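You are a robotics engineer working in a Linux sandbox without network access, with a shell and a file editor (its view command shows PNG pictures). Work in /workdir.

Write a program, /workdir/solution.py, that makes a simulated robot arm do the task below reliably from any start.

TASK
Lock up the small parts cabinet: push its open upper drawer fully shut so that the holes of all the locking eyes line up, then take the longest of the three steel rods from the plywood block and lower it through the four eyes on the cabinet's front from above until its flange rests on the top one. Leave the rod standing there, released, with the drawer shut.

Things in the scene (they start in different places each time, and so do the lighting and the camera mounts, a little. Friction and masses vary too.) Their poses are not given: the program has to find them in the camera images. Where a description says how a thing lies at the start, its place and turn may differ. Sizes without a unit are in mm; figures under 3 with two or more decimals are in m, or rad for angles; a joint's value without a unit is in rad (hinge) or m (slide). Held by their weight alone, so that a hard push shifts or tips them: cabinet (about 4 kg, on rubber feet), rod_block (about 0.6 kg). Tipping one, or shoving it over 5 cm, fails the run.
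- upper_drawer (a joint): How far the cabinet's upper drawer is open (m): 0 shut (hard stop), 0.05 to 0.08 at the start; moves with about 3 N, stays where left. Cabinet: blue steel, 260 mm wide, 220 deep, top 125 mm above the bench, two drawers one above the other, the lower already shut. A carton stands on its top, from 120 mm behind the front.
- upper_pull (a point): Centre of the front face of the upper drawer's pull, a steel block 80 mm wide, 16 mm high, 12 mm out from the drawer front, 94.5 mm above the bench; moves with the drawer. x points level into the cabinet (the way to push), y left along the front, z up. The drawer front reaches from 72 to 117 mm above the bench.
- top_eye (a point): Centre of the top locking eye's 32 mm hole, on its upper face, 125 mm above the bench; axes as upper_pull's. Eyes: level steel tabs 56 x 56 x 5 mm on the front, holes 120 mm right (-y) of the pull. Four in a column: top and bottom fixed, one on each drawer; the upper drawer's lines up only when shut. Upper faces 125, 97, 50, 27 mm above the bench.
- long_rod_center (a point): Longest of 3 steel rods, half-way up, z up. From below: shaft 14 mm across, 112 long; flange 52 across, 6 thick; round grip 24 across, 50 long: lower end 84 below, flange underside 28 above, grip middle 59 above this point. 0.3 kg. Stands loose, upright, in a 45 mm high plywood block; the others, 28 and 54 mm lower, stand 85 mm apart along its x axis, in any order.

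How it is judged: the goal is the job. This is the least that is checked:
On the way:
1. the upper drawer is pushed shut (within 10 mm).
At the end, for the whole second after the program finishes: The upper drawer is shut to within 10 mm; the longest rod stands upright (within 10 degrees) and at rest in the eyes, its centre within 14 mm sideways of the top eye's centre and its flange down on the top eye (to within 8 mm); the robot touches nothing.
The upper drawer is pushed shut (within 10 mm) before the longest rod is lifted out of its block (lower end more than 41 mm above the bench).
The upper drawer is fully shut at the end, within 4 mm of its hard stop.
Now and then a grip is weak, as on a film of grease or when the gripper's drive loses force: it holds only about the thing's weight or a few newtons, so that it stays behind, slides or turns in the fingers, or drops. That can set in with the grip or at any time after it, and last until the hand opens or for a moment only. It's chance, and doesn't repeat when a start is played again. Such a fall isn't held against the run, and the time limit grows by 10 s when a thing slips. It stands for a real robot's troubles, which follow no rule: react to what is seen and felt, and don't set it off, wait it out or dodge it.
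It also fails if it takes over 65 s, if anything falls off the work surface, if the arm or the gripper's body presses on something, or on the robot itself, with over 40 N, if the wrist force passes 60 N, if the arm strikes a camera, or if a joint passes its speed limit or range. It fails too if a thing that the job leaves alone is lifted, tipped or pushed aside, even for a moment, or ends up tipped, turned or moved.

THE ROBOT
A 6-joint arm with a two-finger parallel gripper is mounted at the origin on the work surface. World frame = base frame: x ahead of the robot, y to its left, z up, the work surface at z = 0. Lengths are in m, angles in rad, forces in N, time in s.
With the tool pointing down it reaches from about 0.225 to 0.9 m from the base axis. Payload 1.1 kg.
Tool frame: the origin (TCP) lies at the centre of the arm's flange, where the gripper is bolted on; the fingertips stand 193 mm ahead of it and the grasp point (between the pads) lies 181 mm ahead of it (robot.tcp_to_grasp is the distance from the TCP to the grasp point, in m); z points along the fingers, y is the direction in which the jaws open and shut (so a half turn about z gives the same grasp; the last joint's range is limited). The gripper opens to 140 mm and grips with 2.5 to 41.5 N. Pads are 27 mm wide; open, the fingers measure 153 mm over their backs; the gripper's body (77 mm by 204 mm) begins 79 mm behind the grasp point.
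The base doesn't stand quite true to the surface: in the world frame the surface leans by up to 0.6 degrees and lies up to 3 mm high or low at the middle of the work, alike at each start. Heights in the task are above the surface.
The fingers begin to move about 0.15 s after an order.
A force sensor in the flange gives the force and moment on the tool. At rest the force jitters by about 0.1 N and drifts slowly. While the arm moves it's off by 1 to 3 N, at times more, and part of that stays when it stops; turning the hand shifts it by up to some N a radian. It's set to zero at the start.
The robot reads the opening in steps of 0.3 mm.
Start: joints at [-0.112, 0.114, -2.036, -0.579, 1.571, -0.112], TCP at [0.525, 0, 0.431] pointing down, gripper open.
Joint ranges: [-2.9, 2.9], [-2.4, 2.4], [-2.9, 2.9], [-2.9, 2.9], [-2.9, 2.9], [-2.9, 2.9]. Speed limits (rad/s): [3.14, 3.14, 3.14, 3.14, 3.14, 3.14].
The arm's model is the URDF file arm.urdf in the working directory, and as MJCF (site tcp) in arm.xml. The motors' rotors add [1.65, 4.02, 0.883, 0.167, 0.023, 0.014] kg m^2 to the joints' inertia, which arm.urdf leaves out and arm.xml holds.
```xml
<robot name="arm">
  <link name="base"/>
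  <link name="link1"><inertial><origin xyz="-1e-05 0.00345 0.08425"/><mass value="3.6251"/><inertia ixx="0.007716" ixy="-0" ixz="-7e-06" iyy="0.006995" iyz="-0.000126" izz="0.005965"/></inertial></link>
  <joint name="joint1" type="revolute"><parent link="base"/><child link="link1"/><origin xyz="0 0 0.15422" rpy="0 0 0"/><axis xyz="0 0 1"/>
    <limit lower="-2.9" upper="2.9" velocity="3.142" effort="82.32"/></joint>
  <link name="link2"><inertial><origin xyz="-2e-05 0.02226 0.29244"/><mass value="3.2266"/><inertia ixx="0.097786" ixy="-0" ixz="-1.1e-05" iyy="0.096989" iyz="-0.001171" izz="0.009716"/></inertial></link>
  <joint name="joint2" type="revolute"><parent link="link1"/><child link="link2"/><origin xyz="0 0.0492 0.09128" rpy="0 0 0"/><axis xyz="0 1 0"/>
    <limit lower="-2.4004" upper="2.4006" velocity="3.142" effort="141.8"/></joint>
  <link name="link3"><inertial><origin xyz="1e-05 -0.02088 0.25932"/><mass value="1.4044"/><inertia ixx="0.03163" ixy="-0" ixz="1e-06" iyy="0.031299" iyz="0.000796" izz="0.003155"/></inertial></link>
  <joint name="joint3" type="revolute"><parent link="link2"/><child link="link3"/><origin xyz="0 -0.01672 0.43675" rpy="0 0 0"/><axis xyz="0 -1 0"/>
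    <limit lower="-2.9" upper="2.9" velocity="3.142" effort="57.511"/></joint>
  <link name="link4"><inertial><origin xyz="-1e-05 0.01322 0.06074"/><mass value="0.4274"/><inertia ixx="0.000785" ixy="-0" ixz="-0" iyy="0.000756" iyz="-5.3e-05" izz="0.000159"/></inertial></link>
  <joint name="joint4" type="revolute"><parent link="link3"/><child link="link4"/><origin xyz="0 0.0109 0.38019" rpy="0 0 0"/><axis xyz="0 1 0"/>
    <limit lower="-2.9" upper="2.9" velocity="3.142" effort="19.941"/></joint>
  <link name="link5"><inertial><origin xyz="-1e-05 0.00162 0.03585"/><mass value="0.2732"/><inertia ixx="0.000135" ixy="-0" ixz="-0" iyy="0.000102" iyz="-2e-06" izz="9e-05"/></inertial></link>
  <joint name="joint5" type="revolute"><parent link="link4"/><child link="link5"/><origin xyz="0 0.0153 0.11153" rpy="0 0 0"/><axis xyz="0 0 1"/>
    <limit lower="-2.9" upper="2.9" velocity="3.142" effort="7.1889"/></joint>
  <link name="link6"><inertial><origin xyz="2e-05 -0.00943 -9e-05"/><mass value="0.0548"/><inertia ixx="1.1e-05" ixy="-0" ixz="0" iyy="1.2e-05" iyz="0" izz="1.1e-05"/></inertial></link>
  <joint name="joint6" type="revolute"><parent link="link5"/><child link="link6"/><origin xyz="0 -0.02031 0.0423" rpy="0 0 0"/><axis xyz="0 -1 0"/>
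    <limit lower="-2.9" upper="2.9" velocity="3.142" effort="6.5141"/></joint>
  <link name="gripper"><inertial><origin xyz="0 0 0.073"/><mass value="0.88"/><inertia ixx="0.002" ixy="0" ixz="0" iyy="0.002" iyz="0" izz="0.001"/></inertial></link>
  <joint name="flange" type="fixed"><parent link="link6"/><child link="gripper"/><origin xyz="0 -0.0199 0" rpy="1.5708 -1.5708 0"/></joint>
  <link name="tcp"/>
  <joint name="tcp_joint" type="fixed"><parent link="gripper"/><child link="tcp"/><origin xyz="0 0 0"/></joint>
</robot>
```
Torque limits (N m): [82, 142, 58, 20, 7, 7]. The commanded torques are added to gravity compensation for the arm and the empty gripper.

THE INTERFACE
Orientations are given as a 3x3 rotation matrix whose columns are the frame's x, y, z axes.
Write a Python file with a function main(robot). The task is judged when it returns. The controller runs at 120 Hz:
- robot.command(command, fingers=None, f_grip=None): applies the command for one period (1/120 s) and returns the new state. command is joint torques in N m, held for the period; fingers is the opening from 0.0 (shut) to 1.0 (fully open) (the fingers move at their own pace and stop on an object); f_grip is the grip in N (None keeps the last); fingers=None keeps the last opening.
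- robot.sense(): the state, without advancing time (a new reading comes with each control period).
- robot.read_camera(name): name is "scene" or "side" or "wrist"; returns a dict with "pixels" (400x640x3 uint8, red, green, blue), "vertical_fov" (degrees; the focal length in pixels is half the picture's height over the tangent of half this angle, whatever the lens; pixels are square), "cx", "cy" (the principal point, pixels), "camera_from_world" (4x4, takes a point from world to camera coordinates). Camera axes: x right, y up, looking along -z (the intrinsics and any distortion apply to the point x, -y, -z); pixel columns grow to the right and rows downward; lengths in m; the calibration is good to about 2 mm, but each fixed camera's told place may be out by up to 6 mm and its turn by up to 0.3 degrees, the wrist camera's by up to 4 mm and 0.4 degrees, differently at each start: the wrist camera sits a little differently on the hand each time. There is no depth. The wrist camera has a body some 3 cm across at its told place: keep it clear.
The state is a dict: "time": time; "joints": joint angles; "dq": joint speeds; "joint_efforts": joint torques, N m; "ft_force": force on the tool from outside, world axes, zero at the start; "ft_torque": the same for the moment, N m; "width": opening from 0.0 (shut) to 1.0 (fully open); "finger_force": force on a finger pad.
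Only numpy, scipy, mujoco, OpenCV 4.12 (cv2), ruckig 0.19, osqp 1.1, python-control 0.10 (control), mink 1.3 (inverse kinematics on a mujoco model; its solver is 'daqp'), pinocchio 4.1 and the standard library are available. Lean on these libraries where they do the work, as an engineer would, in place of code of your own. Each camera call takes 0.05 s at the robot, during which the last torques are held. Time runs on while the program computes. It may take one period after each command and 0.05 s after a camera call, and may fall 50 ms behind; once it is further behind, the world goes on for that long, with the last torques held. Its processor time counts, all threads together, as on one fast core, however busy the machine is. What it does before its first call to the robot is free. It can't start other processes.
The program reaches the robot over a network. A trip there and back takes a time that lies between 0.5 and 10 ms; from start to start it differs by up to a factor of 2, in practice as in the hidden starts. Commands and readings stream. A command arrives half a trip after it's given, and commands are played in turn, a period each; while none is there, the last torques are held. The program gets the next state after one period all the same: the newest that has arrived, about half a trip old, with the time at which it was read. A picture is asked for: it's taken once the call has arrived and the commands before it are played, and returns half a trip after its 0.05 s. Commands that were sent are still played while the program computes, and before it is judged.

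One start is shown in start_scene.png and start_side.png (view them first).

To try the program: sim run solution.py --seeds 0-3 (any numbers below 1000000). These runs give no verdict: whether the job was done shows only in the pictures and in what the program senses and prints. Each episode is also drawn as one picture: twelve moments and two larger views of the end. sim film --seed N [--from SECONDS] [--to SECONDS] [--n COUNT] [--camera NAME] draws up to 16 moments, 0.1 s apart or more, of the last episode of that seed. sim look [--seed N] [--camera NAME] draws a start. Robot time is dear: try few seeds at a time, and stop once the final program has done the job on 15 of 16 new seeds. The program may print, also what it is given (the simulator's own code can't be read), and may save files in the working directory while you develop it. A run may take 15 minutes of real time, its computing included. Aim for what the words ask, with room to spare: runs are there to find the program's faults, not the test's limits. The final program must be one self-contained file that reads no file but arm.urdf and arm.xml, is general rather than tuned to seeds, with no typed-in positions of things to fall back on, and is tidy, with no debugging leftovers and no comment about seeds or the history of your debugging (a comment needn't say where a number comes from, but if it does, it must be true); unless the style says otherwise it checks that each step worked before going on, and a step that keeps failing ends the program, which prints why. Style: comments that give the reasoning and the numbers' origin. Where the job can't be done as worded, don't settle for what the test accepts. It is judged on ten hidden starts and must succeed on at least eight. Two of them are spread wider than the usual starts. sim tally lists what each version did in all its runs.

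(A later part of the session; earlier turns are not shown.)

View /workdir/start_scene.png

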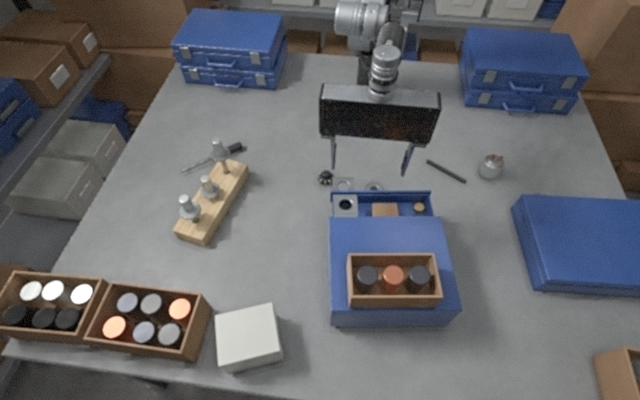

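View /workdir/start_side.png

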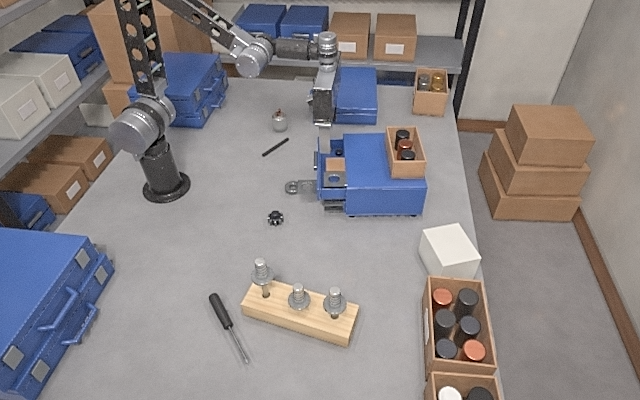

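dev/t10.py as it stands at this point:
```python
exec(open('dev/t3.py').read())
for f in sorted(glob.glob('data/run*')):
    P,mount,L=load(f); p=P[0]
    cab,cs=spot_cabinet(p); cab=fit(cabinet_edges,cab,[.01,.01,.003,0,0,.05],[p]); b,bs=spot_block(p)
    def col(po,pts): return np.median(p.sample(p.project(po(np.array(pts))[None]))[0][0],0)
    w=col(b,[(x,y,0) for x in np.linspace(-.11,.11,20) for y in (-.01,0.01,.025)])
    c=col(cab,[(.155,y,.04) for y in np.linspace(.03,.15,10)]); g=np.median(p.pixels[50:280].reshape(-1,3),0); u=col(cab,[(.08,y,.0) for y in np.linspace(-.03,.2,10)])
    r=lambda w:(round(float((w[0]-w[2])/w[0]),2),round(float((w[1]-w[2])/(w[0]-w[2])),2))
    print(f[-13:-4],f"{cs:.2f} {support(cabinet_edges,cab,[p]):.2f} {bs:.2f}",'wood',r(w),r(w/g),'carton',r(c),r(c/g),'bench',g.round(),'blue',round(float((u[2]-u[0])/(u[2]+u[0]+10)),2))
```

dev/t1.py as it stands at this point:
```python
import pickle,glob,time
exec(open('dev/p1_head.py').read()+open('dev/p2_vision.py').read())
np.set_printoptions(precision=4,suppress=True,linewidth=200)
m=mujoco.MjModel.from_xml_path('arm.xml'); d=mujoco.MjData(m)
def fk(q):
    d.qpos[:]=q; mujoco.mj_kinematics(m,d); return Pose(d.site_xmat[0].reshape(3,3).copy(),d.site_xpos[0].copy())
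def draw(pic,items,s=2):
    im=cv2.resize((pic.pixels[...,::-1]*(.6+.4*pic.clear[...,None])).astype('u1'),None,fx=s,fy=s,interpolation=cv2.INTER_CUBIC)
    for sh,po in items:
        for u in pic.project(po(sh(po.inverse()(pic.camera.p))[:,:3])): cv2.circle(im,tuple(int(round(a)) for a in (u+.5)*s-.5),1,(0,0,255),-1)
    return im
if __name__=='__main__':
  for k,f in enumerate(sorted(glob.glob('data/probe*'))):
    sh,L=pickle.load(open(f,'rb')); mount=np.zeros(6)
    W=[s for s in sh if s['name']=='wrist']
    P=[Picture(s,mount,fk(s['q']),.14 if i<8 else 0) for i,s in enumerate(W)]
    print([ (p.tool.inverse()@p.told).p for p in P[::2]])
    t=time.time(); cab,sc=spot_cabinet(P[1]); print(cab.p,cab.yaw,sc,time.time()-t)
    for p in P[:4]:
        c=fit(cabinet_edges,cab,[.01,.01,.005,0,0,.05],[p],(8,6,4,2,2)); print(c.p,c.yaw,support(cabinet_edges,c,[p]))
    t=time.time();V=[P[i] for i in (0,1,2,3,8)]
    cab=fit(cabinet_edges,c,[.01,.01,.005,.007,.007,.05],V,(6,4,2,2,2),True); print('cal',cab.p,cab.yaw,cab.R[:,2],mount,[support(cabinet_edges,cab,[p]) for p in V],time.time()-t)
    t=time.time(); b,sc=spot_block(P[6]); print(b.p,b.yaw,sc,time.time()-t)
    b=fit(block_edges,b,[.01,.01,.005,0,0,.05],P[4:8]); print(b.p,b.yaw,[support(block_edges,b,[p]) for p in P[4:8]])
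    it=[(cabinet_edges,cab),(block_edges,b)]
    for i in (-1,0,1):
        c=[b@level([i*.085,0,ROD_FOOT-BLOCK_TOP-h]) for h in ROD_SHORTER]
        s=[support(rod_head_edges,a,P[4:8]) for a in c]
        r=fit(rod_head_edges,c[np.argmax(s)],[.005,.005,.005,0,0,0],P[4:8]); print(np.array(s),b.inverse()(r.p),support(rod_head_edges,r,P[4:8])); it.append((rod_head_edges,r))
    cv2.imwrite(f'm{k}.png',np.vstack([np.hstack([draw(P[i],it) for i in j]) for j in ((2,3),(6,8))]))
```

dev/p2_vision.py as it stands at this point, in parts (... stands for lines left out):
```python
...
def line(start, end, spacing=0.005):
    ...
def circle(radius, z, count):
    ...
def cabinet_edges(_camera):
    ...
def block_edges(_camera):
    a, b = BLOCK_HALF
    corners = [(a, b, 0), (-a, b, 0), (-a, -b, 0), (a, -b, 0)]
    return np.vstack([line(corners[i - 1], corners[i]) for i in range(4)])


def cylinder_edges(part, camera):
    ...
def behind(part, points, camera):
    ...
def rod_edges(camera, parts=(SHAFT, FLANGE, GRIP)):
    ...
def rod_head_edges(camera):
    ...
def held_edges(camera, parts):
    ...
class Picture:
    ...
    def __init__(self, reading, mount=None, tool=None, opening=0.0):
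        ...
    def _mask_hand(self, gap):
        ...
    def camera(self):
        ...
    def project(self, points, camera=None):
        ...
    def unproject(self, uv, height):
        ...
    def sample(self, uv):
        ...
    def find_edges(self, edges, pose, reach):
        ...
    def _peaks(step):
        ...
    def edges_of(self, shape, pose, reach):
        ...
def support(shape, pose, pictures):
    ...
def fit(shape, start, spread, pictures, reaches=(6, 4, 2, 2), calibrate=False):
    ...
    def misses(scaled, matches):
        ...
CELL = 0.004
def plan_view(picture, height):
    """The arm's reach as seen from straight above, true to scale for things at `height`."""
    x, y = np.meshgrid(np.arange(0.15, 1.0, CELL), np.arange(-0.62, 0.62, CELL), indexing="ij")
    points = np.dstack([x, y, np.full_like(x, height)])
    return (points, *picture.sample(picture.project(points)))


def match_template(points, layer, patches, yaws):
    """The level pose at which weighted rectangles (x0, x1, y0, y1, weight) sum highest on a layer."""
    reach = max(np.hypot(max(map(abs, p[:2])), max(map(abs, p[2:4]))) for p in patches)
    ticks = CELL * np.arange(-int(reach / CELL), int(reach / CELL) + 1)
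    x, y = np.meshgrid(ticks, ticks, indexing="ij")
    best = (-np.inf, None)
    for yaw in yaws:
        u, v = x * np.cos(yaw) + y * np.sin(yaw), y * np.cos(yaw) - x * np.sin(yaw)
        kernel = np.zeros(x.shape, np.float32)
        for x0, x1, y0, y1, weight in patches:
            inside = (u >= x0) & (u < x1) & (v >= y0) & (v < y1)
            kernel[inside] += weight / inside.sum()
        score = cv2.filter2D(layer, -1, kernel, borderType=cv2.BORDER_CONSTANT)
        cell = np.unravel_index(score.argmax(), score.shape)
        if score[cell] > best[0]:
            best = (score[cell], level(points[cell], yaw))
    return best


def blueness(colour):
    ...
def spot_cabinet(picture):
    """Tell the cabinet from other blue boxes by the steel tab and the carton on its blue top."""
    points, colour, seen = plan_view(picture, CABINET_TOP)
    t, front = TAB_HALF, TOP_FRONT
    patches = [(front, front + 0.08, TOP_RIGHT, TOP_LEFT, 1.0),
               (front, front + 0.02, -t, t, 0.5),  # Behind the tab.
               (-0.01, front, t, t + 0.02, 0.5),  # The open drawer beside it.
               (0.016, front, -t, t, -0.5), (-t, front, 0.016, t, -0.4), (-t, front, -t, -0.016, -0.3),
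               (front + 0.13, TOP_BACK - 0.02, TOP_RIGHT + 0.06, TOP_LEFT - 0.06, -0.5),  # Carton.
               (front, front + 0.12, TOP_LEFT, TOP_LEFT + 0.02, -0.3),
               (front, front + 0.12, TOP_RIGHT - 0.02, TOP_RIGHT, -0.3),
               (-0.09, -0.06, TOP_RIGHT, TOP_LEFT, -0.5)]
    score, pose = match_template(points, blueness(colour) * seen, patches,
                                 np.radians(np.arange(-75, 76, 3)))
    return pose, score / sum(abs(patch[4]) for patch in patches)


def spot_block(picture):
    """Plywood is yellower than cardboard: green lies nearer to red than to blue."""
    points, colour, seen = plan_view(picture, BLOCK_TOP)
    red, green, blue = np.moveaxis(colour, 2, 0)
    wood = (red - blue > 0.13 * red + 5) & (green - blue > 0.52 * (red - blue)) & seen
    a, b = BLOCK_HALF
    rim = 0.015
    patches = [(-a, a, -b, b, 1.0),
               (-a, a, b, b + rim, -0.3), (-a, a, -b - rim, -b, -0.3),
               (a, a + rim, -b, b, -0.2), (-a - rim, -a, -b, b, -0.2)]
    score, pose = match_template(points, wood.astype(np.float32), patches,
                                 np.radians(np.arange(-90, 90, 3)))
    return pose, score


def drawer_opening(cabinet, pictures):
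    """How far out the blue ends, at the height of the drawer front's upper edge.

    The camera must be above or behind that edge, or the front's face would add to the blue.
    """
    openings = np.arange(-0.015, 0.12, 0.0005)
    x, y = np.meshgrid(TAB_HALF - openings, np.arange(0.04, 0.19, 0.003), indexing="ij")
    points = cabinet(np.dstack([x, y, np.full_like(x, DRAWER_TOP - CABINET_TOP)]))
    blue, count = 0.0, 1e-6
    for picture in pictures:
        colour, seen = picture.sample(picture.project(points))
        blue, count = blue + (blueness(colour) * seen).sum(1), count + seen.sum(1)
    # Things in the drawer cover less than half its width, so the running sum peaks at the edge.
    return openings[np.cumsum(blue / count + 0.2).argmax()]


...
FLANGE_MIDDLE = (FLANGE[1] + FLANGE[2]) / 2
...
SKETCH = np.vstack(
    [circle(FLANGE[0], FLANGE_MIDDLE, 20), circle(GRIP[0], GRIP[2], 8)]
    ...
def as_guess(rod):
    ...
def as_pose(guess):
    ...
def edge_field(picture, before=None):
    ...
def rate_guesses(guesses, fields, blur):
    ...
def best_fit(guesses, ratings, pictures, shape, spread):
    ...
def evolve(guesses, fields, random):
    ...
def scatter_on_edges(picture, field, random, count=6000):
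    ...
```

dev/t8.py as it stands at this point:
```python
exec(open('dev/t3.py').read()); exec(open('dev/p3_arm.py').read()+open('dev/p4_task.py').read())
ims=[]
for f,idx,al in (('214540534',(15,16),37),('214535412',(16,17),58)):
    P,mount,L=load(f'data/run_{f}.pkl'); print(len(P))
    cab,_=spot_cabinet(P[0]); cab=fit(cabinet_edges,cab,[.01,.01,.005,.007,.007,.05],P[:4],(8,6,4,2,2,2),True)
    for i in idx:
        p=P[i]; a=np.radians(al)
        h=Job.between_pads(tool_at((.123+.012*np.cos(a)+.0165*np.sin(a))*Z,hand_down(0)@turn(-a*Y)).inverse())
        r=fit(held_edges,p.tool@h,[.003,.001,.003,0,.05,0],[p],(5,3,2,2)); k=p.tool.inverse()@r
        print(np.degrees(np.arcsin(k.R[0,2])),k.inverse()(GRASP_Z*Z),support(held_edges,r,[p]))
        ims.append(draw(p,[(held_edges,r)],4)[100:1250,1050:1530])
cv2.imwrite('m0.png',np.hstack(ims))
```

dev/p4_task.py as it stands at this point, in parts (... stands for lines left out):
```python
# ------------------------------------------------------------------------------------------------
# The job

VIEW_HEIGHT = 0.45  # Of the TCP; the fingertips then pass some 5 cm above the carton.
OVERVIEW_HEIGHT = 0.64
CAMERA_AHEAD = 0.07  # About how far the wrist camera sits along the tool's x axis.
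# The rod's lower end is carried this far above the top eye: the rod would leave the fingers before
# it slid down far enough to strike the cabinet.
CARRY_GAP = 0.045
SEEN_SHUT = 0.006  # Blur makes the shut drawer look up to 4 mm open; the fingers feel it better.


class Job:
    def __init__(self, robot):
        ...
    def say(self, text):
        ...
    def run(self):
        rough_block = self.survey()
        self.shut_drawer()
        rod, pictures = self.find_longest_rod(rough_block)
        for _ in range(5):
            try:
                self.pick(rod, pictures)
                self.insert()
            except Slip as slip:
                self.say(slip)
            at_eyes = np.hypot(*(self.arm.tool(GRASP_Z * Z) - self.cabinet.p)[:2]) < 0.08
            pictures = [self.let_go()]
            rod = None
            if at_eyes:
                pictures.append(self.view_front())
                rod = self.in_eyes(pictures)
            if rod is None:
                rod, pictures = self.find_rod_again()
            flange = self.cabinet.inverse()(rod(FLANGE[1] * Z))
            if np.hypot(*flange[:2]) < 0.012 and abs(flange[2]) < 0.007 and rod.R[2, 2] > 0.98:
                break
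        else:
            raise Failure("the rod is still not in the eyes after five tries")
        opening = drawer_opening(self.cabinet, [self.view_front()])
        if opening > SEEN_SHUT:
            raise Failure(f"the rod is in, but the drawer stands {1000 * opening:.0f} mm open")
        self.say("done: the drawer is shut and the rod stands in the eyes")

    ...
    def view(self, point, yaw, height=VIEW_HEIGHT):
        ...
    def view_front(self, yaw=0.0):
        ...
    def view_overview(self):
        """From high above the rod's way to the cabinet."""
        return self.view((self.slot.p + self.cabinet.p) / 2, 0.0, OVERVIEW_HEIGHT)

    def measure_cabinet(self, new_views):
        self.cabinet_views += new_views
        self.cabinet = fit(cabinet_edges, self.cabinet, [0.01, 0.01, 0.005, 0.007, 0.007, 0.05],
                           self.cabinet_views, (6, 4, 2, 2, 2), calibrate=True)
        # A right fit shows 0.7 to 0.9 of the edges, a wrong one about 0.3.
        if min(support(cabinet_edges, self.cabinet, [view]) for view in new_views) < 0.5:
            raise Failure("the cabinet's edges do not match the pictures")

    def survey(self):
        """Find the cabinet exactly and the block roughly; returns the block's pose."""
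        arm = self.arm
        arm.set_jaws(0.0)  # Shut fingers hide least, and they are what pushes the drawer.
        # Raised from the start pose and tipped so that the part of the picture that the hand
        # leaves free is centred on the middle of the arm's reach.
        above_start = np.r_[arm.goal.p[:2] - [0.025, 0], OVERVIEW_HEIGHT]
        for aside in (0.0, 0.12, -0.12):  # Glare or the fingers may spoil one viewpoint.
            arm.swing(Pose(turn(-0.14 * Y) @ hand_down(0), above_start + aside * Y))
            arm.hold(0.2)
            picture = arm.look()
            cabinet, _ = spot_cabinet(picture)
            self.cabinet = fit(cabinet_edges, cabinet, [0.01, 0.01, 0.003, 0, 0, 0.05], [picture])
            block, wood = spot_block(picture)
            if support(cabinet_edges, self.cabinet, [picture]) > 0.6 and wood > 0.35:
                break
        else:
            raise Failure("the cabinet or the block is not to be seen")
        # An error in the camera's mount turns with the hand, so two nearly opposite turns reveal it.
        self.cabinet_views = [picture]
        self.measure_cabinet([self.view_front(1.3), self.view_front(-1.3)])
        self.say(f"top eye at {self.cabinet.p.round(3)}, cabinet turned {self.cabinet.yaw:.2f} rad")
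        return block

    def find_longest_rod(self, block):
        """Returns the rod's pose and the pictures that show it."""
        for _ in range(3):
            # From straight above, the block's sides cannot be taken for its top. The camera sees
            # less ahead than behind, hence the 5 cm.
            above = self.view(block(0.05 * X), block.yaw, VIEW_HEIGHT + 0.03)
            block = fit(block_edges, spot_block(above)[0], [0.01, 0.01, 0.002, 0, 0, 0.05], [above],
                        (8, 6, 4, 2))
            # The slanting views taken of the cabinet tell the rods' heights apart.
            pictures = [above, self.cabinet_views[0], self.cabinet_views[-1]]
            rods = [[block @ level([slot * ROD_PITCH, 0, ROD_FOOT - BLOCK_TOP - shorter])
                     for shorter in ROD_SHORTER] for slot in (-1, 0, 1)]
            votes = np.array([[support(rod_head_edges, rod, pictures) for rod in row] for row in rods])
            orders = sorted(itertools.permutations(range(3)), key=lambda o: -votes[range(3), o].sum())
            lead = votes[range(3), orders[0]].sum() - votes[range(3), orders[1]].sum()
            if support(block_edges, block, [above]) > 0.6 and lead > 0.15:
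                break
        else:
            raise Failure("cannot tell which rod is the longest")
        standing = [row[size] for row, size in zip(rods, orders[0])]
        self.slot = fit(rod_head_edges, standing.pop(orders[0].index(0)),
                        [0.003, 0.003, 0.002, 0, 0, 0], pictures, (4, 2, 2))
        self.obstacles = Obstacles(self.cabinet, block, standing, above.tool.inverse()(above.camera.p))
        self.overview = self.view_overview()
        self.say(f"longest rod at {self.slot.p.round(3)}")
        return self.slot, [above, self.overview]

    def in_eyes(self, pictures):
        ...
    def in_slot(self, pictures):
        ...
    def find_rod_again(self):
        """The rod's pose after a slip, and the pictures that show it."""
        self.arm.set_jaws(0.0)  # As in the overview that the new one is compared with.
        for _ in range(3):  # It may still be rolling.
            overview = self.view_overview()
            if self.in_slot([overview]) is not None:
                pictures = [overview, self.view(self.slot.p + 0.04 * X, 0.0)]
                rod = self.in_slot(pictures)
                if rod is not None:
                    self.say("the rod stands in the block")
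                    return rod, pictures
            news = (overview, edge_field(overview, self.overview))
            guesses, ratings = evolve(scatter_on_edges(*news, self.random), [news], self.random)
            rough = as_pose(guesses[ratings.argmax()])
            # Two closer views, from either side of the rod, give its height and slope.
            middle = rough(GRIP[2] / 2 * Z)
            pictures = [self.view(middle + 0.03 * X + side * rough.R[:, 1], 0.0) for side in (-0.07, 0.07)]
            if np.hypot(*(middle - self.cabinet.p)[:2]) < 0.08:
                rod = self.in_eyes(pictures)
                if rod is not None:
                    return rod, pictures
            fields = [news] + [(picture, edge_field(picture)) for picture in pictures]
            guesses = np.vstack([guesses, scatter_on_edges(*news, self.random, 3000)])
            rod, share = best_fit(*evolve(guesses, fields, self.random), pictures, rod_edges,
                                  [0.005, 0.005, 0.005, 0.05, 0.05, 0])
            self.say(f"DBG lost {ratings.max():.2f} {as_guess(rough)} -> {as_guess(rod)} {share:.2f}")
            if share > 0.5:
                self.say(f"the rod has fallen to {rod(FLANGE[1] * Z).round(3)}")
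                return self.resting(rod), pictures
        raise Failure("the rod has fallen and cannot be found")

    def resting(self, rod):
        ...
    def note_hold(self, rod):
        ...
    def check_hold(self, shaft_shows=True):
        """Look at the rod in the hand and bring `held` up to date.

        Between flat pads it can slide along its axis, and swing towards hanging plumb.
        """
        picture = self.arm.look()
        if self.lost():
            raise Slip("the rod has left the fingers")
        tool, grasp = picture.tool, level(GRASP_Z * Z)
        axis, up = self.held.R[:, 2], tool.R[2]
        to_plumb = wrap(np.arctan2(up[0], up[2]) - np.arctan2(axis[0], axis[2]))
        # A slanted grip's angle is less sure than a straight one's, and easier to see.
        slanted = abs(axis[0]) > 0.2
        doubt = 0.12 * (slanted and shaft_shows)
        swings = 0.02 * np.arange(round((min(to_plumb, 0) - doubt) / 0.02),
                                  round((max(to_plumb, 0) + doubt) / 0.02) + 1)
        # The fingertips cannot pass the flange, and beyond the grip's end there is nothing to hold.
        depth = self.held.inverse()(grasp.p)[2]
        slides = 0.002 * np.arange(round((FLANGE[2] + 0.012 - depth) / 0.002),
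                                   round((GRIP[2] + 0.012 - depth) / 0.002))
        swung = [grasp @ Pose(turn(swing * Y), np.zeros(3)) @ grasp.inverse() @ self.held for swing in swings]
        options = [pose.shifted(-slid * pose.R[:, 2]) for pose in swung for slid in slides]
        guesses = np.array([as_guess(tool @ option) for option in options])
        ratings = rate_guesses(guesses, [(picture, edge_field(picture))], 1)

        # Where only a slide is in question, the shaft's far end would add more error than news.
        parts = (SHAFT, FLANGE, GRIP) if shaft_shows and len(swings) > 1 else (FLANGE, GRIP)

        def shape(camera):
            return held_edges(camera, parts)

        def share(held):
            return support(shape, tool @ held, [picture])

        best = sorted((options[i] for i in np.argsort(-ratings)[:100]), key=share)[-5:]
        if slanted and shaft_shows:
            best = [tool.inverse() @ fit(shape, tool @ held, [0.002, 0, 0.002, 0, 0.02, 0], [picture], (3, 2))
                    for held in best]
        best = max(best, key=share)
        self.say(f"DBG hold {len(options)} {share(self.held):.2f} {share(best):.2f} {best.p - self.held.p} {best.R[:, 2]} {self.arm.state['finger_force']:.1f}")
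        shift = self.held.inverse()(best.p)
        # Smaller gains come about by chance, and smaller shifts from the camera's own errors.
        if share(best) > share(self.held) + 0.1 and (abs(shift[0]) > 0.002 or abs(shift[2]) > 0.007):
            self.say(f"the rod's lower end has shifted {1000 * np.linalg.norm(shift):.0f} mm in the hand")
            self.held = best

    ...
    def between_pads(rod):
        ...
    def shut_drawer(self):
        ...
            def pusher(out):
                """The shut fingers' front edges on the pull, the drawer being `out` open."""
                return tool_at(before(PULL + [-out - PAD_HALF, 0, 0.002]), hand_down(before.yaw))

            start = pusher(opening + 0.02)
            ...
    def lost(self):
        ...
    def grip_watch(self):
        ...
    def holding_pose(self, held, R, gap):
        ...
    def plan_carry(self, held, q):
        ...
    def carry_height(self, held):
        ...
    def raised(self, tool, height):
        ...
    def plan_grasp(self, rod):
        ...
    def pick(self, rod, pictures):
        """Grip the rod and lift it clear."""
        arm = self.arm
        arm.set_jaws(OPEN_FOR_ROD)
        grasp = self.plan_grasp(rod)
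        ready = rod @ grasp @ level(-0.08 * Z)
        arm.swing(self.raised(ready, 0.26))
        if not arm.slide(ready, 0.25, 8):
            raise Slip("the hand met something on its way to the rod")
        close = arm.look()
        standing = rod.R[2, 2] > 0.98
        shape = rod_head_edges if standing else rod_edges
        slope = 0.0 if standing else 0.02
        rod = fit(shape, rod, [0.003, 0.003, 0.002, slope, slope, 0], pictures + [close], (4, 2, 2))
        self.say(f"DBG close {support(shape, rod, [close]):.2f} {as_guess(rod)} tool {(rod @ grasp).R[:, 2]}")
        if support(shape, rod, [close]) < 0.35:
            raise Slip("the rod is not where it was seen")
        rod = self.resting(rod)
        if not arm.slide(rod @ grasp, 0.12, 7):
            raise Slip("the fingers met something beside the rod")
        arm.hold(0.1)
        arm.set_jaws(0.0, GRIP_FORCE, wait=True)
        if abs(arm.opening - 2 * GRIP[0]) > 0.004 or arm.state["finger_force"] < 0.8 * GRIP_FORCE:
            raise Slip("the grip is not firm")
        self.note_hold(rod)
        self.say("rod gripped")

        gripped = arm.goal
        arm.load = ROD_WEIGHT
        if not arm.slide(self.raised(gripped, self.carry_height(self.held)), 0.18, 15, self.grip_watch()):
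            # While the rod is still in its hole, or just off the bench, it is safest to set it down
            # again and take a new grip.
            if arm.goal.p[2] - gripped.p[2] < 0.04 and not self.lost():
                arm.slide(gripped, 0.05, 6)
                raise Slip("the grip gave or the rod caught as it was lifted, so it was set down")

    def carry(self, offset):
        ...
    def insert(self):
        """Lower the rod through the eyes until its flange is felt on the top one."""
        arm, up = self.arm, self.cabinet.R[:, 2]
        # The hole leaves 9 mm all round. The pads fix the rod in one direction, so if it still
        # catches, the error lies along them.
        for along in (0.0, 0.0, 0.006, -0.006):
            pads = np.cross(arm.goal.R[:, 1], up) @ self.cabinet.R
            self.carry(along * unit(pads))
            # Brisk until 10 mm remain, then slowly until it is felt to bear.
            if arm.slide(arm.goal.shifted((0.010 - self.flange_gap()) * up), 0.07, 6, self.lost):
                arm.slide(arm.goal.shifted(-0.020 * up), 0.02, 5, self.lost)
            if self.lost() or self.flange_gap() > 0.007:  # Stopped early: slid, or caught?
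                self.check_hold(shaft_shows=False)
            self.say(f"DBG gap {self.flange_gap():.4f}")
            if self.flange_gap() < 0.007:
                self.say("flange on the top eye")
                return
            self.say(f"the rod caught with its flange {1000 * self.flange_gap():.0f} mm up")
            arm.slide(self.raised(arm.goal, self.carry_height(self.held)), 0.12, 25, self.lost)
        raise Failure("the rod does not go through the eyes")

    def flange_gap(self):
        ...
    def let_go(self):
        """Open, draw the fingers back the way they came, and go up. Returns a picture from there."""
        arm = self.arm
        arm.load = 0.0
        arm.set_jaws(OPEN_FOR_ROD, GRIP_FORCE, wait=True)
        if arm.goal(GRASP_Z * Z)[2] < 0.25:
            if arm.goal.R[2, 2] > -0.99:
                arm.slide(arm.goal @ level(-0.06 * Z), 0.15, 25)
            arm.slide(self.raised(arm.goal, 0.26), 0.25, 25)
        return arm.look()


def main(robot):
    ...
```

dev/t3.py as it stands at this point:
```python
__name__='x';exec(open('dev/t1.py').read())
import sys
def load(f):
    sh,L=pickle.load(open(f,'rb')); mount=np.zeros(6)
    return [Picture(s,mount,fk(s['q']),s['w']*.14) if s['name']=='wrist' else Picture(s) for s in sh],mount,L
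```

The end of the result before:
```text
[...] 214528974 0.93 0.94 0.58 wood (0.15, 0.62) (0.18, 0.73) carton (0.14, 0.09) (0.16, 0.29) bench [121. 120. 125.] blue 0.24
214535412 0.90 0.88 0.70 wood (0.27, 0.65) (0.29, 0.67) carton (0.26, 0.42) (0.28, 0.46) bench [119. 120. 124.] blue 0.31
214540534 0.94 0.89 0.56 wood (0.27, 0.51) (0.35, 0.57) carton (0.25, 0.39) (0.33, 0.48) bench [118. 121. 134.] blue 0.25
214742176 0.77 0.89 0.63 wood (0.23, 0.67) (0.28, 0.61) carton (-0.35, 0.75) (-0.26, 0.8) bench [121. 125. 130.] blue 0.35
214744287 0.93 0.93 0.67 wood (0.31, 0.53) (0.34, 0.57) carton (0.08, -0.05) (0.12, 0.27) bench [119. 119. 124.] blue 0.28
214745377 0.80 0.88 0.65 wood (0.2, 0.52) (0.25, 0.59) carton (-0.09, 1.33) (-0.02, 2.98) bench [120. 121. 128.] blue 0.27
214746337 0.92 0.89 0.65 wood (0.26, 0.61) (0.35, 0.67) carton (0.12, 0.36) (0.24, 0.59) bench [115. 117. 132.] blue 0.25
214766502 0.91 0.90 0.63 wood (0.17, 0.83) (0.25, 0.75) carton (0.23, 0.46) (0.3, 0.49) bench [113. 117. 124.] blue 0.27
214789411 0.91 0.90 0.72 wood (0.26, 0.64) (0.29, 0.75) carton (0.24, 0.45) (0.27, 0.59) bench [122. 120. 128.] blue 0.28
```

```bash
cd /workdir; python - <<'E'
s=open('dev/p2_vision.py').read()
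a=s.index('def spot_block'); b=s.index('    a, b = BLOCK_HALF',a)
s=s[:a]+'''def spot_block(picture, cabinet):
    """Plywood and cardboard are much alike in colour, so the block is told by its size and shape."""
    points, colour, seen = plan_view(picture, BLOCK_TOP)
    # Most of the picture is the grey bench, which gives the light's colour.
    red, green, blue = np.moveaxis(colour / np.median(colour[seen], 0), 2, 0)
    wood = (red - blue > 0.11 * red) & (green - blue > 0.35 * (red - blue)) & (red > 0.6) & seen
    # The carton on the cabinet is nearly the block's size, so what is seen over the cabinet is left out.
    x, y, _ = np.moveaxis(cabinet.inverse()(picture.unproject(picture.project(points), CABINET_TOP + 0.04)), 2, 0)
    wood &= ~((x > TOP_FRONT) & (x < TOP_BACK + 0.05) & (y > TOP_RIGHT) & (y < TOP_LEFT + 0.05))
'''+s[b:]
s=s.replace("""(-a, a, b, b + rim, -0.3), (-a, a, -b - rim, -b, -0.3),
               (a, a + rim, -b, b, -0.2), (-a - rim, -a, -b, b, -0.2)]""","""(-a, a, b, b + rim, -0.4), (-a, a, -b - rim, -b, -0.4),
               (a, a + rim, -b, b, -0.2), (-a - rim, -a, -b, b, -0.2)]""")
open('dev/p2_vision.py','w').write(s)
s=open('dev/p4_task.py').read()
s=s.replace("spot_block(picture)","spot_block(picture, self.cabinet)").replace("spot_block(above)","spot_block(above, self.cabinet)")
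open('dev/p4_task.py','w').write(s)
E
cat > dev/t10.py <<'E'
exec(open('dev/t3.py').read())
ims=[]
for f in sorted(glob.glob('data/run*')):
    P,mount,L=load(f); p=P[0]; W=[q for q in P if q.tool is not None]
    cab,cs=spot_cabinet(p); cab=fit(cabinet_edges,cab,[.01,.01,.005,.007,.007,.05],W[:4],(6,4,2,2),True); out=[]
    def blank(p,po,x0,x1,y0,y1):
        c=p.project(po(np.array(list(itertools.product((x0,x1),(y0,y1),(0,-.045)))))); cv2.fillConvexPoly(p.clear,cv2.convexHull(c.astype('i4')),0)
    for v in (W[0],W[4]):
        b,bs=spot_block(v,cab); b1=fit(block_edges,b,[.01,.01,.002,0,0,.05],[v],(8,6,4,2)); out+=[bs,support(block_edges,b1,[v]),np.linalg.norm(b.p-b1.p)]
        if v is W[0]: b0=b; ims.append(draw(v,[(block_edges,b),(cabinet_edges,cab)],1)[:330])
        blank(v,b,-.14,.14,-.05,.05); out.append(spot_block(v,cab)[1])
    blank(p,cab,-.1,.3,-.06,.24); c2,s2=spot_cabinet(p); c2=fit(cabinet_edges,c2,[.01,.01,.003,0,0,.05],[p])
    print(f[-13:-4],np.array(out).round(3),round(np.linalg.norm(b0.p-b1.p),3),f"cab {cs:.2f} 2nd {s2:.2f} {support(cabinet_edges,c2,[p]):.2f}")
cv2.imwrite('m0.png',np.vstack([np.hstack(ims[j:j+3]) for j in range(9,21,3)]))
E
python dev/t10.py
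```

View /workdir/m0.png

```text
214049239 [0.535 0.687 0.007 0.448 0.468 0.976 0.001 0.   ] 0.022 cab 0.91 2nd 0.50 0.08
214051961 [0.504 0.378 0.006 0.422 0.499 0.926 0.005 0.329] 0.026 cab 0.90 2nd 0.58 0.09
214121464 [0.435 0.851 0.011 0.325 0.544 0.915 0.001 0.   ] 0.012 cab 0.89 2nd 0.57 0.09
214121831 [0.582 0.573 0.006 0.425 0.489 0.974 0.003 0.   ] 0.029 cab 0.74 2nd 0.52 0.09
214122126 [0.509 0.717 0.007 0.391 0.481 0.942 0.002 0.033] 0.017 cab 0.90 2nd 0.58 0.10
214126362 [0.429 0.349 0.007 0.391 0.509 0.954 0.002 0.13 ] 0.4 cab 0.92 2nd 0.54 0.08
214147188 [0.449 0.347 0.009 0.353 0.552 0.931 0.002 0.   ] 0.034 cab 0.91 2nd 0.57 0.08
214148414 [0.484 0.886 0.01  0.403 0.54  0.877 0.003 0.   ] 0.011 cab 0.92 2nd 0.50 0.07
214152917 [0.5   0.474 0.01  0.409 0.51  0.931 0.003 0.001] 0.024 cab 0.91 2nd 0.51 0.11
214155965 [0.523 0.632 0.009 0.447 0.504 0.928 0.003 0.   ] 0.024 cab 0.89 2nd 0.54 0.06
214492800 [0.57  0.615 0.005 0.443 0.504 0.944 0.004 0.   ] 0.031 cab 0.93 2nd 0.56 0.10
214517367 [0.573 0.656 0.003 0.413 0.419 0.957 0.004 0.015] 0.024 cab 0.92 2nd 0.53 0.14
214528974 [0.49  0.466 0.006 0.381 0.46  0.96  0.003 0.   ] 0.02 cab 0.93 2nd 0.56 0.07
214535412 [0.574 0.437 0.009 0.434 0.48  0.911 0.002 0.   ] 0.028 cab 0.90 2nd 0.56 0.07
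214540534 [0.529 0.398 0.001 0.444 0.504 0.957 0.005 0.409] 0.029 cab 0.94 2nd 0.56 0.11
214742176 [0.595 0.561 0.003 0.432 0.496 0.976 0.004 0.   ] 0.02 cab 0.77 2nd 0.49 0.09
214744287 [0.522 0.512 0.005 0.417 0.472 0.983 0.006 0.219] 0.028 cab 0.93 2nd 0.52 0.09
214745377 [0.549 0.475 0.003 0.369 0.494 0.976 0.004 0.001] 0.021 cab 0.80 2nd 0.48 0.10
214746337 [0.537 0.608 0.009 0.429 0.529 0.978 0.004 0.05 ] 0.024 cab 0.92 2nd 0.52 0.09
214766502 [0.516 0.873 0.017 0.44  0.448 0.99  0.002 0.004] 0.017 cab 0.91 2nd 0.55 0.07
214789411 [0.584 0.447 0.004 0.418 0.497 0.973 0.009 0.   ] 0.027 cab 0.91 2nd 0.56 0.06
```

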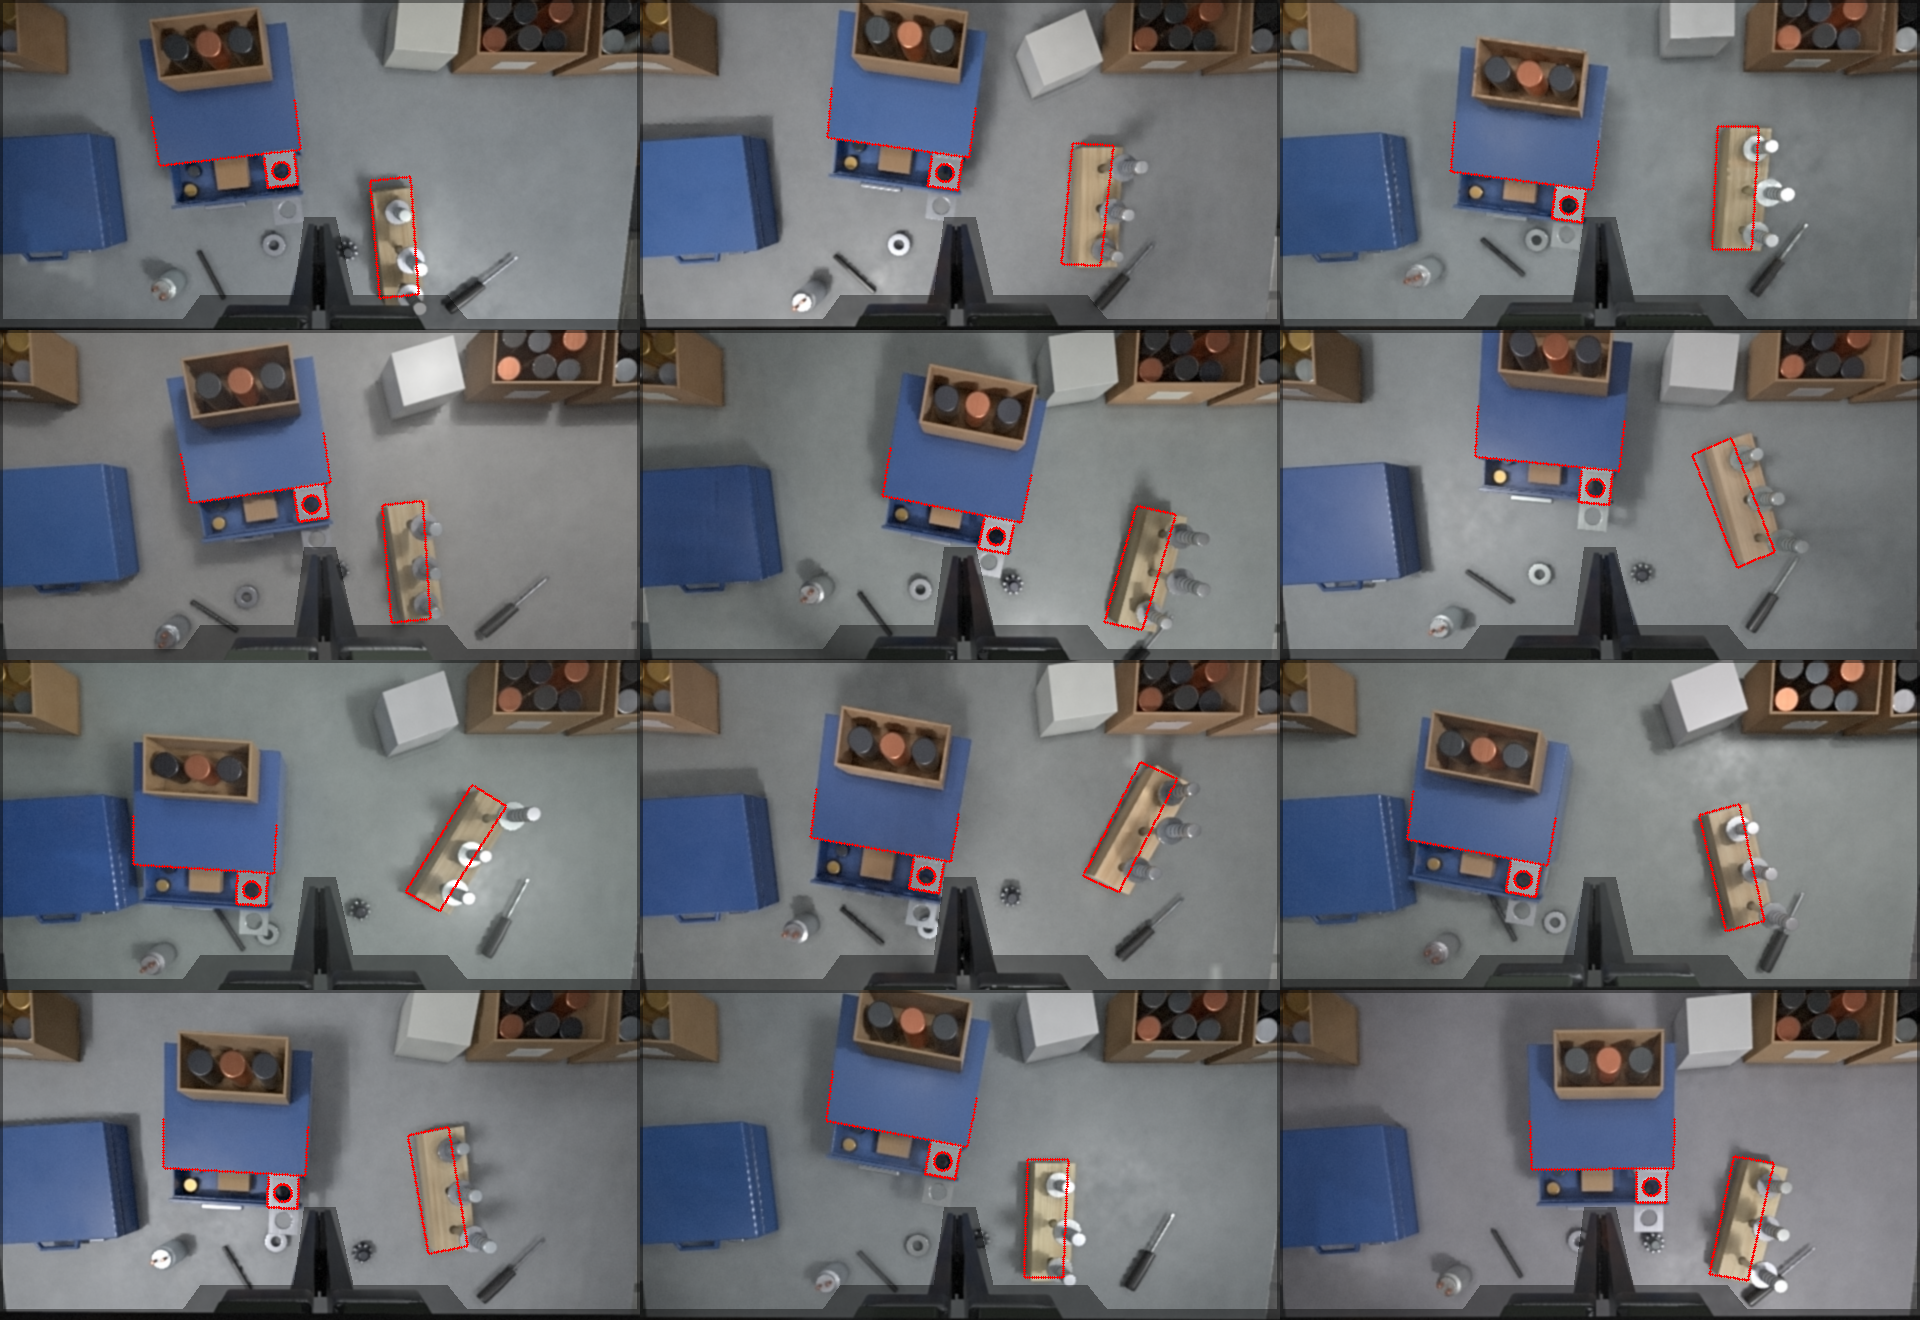

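```bash
cd /workdir; python - <<'E'
s=open('dev/p2_vision.py').read()
a=s.index('def spot_block'); b=s.index('def drawer_opening')
s=s[:a]+'''def spot_block(picture, cabinet, allowed):
    """The likeliest pose of the block among the places for which `allowed(points)` is true.

    Plywood and cardboard are much alike in colour, so the block is told from the cartons by its
    size and by the bare bench round it.
    """
    points, colour, seen = plan_view(picture, BLOCK_TOP)
    # Most of the picture is the grey bench, which gives the light's colour.
    red, _, blue = np.moveaxis(colour / np.median(colour[seen], 0), 2, 0)
    warm = np.where(seen, red - blue > 0.11 * red, 0.5).astype(np.float32)
    # The carton on the cabinet is nearly the block's size, so what is seen over the cabinet is left out.
    over = cabinet.inverse()(picture.unproject(picture.project(points), CABINET_TOP + 0.04))
    warm[np.all((over[..., :2] > (TOP_FRONT, TOP_RIGHT - 0.02))
                & (over[..., :2] < (TOP_BACK + 0.05, TOP_LEFT + 0.05)), 2)] = 0
    a, b = BLOCK_HALF
    patches = [(-a, a, -b, b, 1.0)]
    # A close border pins the pose. A second one lies beyond the block's sides, which may show too.
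    for near, far, weight in ((0.0, 0.015, -0.15), (0.03, 0.07, -0.3)):
        patches += [(-a, a, b + near, b + far, weight), (-a, a, -b - far, -b - near, weight),
                    (a + near, a + far, -b, b, weight), (-a - far, -a - near, -b, b, weight)]
    return match_template(points, warm, patches, np.radians(np.arange(-90, 90, 3)), allowed(points))


'''+s[b:]
s=s.replace("def match_template(points, layer, patches, yaws):","def match_template(points, layer, patches, yaws, allowed=True):")
s=s.replace("score = cv2.filter2D(layer, -1, kernel, borderType=cv2.BORDER_CONSTANT)","score = np.where(allowed, cv2.filter2D(layer, -1, kernel, borderType=cv2.BORDER_REPLICATE), -9)")
s=s.replace('''            best = (score[cell], level(points[cell], yaw))
    return best
''','''            best = (score[cell], level(points[cell], yaw))
    return best[1]
''')
s=s.replace('''    score, pose = match_template(points, blueness(colour) * seen, patches,
                                 np.radians(np.arange(-75, 76, 3)))
    return pose, score / sum(abs(patch[4]) for patch in patches)
''','''    # The drawers must face the robot more or less, or the job could not be reached.
    return match_template(points, blueness(colour) * seen, patches, np.radians(np.arange(-75, 76, 3)))
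''')
open('dev/p2_vision.py','w').write(s)

s=open('dev/p4_task.py').read()
s=s.replace("        rough_block = self.survey()\n","        self.find_cabinet()\n").replace("self.find_longest_rod(rough_block)","self.find_longest_rod()")
s=s.replace('''    def survey(self):
        """Find the cabinet exactly and the block roughly; returns the block's pose."""
''','''    def find_cabinet(self):
''')
a=s.index("            cabinet, _ = spot_cabinet"); b=s.index("        # An error in the camera's")
s=s[:a]+'''            self.cabinet = fit(cabinet_edges, spot_cabinet(picture), [0.01, 0.01, 0.003, 0, 0, 0.05],
                               [picture])
            if support(cabinet_edges, self.cabinet, [picture]) > 0.6:
                break
        else:
            raise Failure("the cabinet is not to be seen")
'''+s[b:]
s=s.replace("        return block\n","")
a=s.index("    def find_longest_rod"); b=s.index("            # The slanting views")
s=s[:a]+'''    def find_block(self):
        """Returns the block's pose and a picture from above it."""
        ruled_out = []

        def far_from(places, points):
            return np.all([np.linalg.norm(points - place, axis=2) > 0.08 for place in places], 0)

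        for _ in range(3):
            block = spot_block(self.cabinet_views[0], self.cabinet, lambda points: far_from(ruled_out, points))
            ruled_out.append(block.p)
            for _ in range(2):
                # From straight above, the block's sides cannot be taken for its top. The camera
                # sees less ahead than behind, hence the 5 cm.
                above = self.view(block(0.05 * X), block.yaw, VIEW_HEIGHT + 0.03)
                block = spot_block(above, self.cabinet, lambda points: ~far_from(ruled_out[-1:], points))
                block = fit(block_edges, block, [0.01, 0.01, 0.002, 0, 0, 0.05], [above], (8, 6, 4, 2))
                if support(block_edges, block, [above]) > 0.7:  # The rods hide little of it.
                    return block, above
        raise Failure("the rods' block is not to be seen")

    def find_longest_rod(self):
        """Returns the rod's pose and the pictures that show it."""
        block, above = self.find_block()
'''+'''        # Slanting views, such as those taken of the cabinet, tell the rods' heights apart.
        pictures = [above, self.cabinet_views[0], self.cabinet_views[-1]]
        rods = [[block @ level([slot * ROD_PITCH, 0, ROD_FOOT - BLOCK_TOP - shorter])
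                 for shorter in ROD_SHORTER] for slot in (-1, 0, 1)]
        for aside in (0.12, -0.12, None):
            votes = np.array([[support(rod_head_edges, rod, pictures) for rod in row] for row in rods])
            orders = sorted(itertools.permutations(range(3)), key=lambda o: -votes[range(3), o].sum())
            lead = votes[range(3), orders[0]].sum() - votes[range(3), orders[1]].sum()
            self.say(f"DBG block {support(block_edges, block, [above]):.2f} lead {lead:.2f}")
            if lead > 0.2:  # It is mostly about 0.5.
                break
            if aside is None:
                raise Failure("cannot tell which rod is the longest")
            pictures.append(self.view(block([0.05, aside, 0]), block.yaw))
'''+s[s.index("        standing = [row[size]"):]
s=s.replace('''        """From high above the rod's way to the cabinet."""
        return self.view((self.slot.p + self.cabinet.p) / 2, 0.0''','''        """From high above the rod's way to the cabinet; the camera sees less ahead than behind."""
        return self.view((self.slot.p + self.cabinet.p) / 2 + 0.08 * X, 0.0''')
s=s.replace("if share > 0.5:","if share > 0.45:  # Highlights along a shiny rod can bring a right fit down to 0.5.").replace("[close]) < 0.35","[close]) < 0.3")
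s=s.replace("PULL + [-out - PAD_HALF, 0, 0.002]","PULL + [-out - PAD_HALF, 0, 0.006]")
s=s.replace('''the drawer being `out` open."""''','''the drawer being `out` open.

                The tips reach 6 mm below the pull's middle and so pass over things on the bench.
                """''')
s=s.replace("OVERVIEW_HEIGHT = 0.64\n","OVERVIEW_HEIGHT = 0.64\nSAFE_HEIGHT = 0.29  # Of the grasp point; from here even a leaning hand may swing over the carton.\n")
s=s.replace("self.raised(ready, 0.26)","self.raised(ready, SAFE_HEIGHT)").replace("self.raised(arm.goal, 0.26)","self.raised(arm.goal, SAFE_HEIGHT)").replace("[2] < 0.25:","[2] < SAFE_HEIGHT:")
s=s.replace('''        # A slanted grip's angle''','''        to_plumb *= abs(to_plumb) > 0.04  # Less than that cannot be seen.
        # A slanted grip's angle''')
s=s.replace("for along in (0.0, 0.0, 0.006, -0.006):","for along in (0.0, 0.0, 0.005, -0.005):")
s=s.replace('''            self.say(f"the rod caught with''','''            if along < 0 and self.flange_gap() < 0.045:
                return  # Stopped there every time: an unseen slide is likelier. Let go and look.
            self.say(f"the rod caught with''')
open('dev/p4_task.py','w').write(s)
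E
cat > dev/t10.py <<'E'
exec(open('dev/t3.py').read().replace("open('dev/t1.py').read()","open('dev/t1.py').read().replace(\"open('dev/p2_vision.py').read()\",\"open('dev/p2_vision.py').read().replace('return best[1]','global SC; SC=best[0]; return best[1]')\")"))
for f in sorted(glob.glob('data/run*')):
    P,mount,L=load(f); p=P[0]; W=[q for q in P if q.tool is not None]
    cab=spot_cabinet(p); cab=fit(cabinet_edges,cab,[.01,.01,.005,.007,.007,.05],W[:4],(6,4,2,2),True)
    t=time.time(); b=spot_block(p,cab,lambda x:True); s1=SC; t=time.time()-t
    spot_block(p,cab,lambda x:np.linalg.norm(x-b.p,axis=2)>.08); s2=SC
    b1=spot_block(W[4],cab,lambda x:np.linalg.norm(x-b.p,axis=2)<.08); b2=fit(block_edges,b1,[.01,.01,.002,0,0,.05],[W[4]],(8,6,4,2))
    print(f[-13:-4],np.array([s1,s2,np.linalg.norm(b.p-b2.p),b.yaw-b2.yaw,np.linalg.norm(b1.p-b2.p),b1.yaw-b2.yaw,support(block_edges,b2,[W[4]]),t]).round(3))
E
python dev/t10.py
```

```text
214049239 [0.712 0.339 0.022 0.023 0.001 0.023 0.976 0.214]
214051961 [0.641 0.307 0.021 0.032 0.005 0.032 0.926 0.213]
214121464 [ 0.537  0.294  0.027  0.208  0.001 -0.001  0.915  0.211]
214121831 [ 0.646  0.339  0.026 -0.034  0.003 -0.034  0.974  0.202]
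214122126 [0.667 0.367 0.017 0.009 0.005 0.009 0.941 0.197]
214126362 [0.487 0.298 0.012 0.019 0.002 0.019 0.954 0.203]
214147188 [0.671 0.328 0.025 0.018 0.002 0.018 0.931 0.206]
214148414 [ 0.562  0.299  0.011 -0.028  0.003  0.025  0.877  0.203]
214152917 [ 0.653  0.304  0.02  -0.004  0.003 -0.004  0.931  0.205]
214155965 [ 0.381  0.318  0.017 -0.032  0.003  0.02   0.928  0.211]
214492800 [ 0.734  0.326  0.027 -0.008  0.004  0.044  0.944  0.201]
214517367 [0.739 0.337 0.024 0.03  0.006 0.03  0.96  0.2  ]
214528974 [ 0.445  0.332  0.013 -0.023  0.003  0.029  0.959  0.202]
214535412 [ 0.721  0.344  0.029 -0.013  0.002  0.039  0.911  0.195]
214540534 [ 0.717  0.34   0.024 -0.009  0.005  0.043  0.956  0.201]
214742176 [ 0.725  0.334  0.02  -0.011  0.004 -0.011  0.976  0.202]
214744287 [ 0.705  0.318  0.024 -0.001  0.004  0.051  0.983  0.209]
214745377 [ 0.724  0.345  0.021 -0.007  0.004  0.046  0.976  0.201]
214746337 [0.704 0.329 0.02  0.008 0.004 0.008 0.978 0.199]
214766502 [0.53  0.337 0.017 0.005 0.002 0.057 0.989 0.198]
214789411 [0.619 0.285 0.027 0.055 0.005 0.003 0.972 0.198]
```

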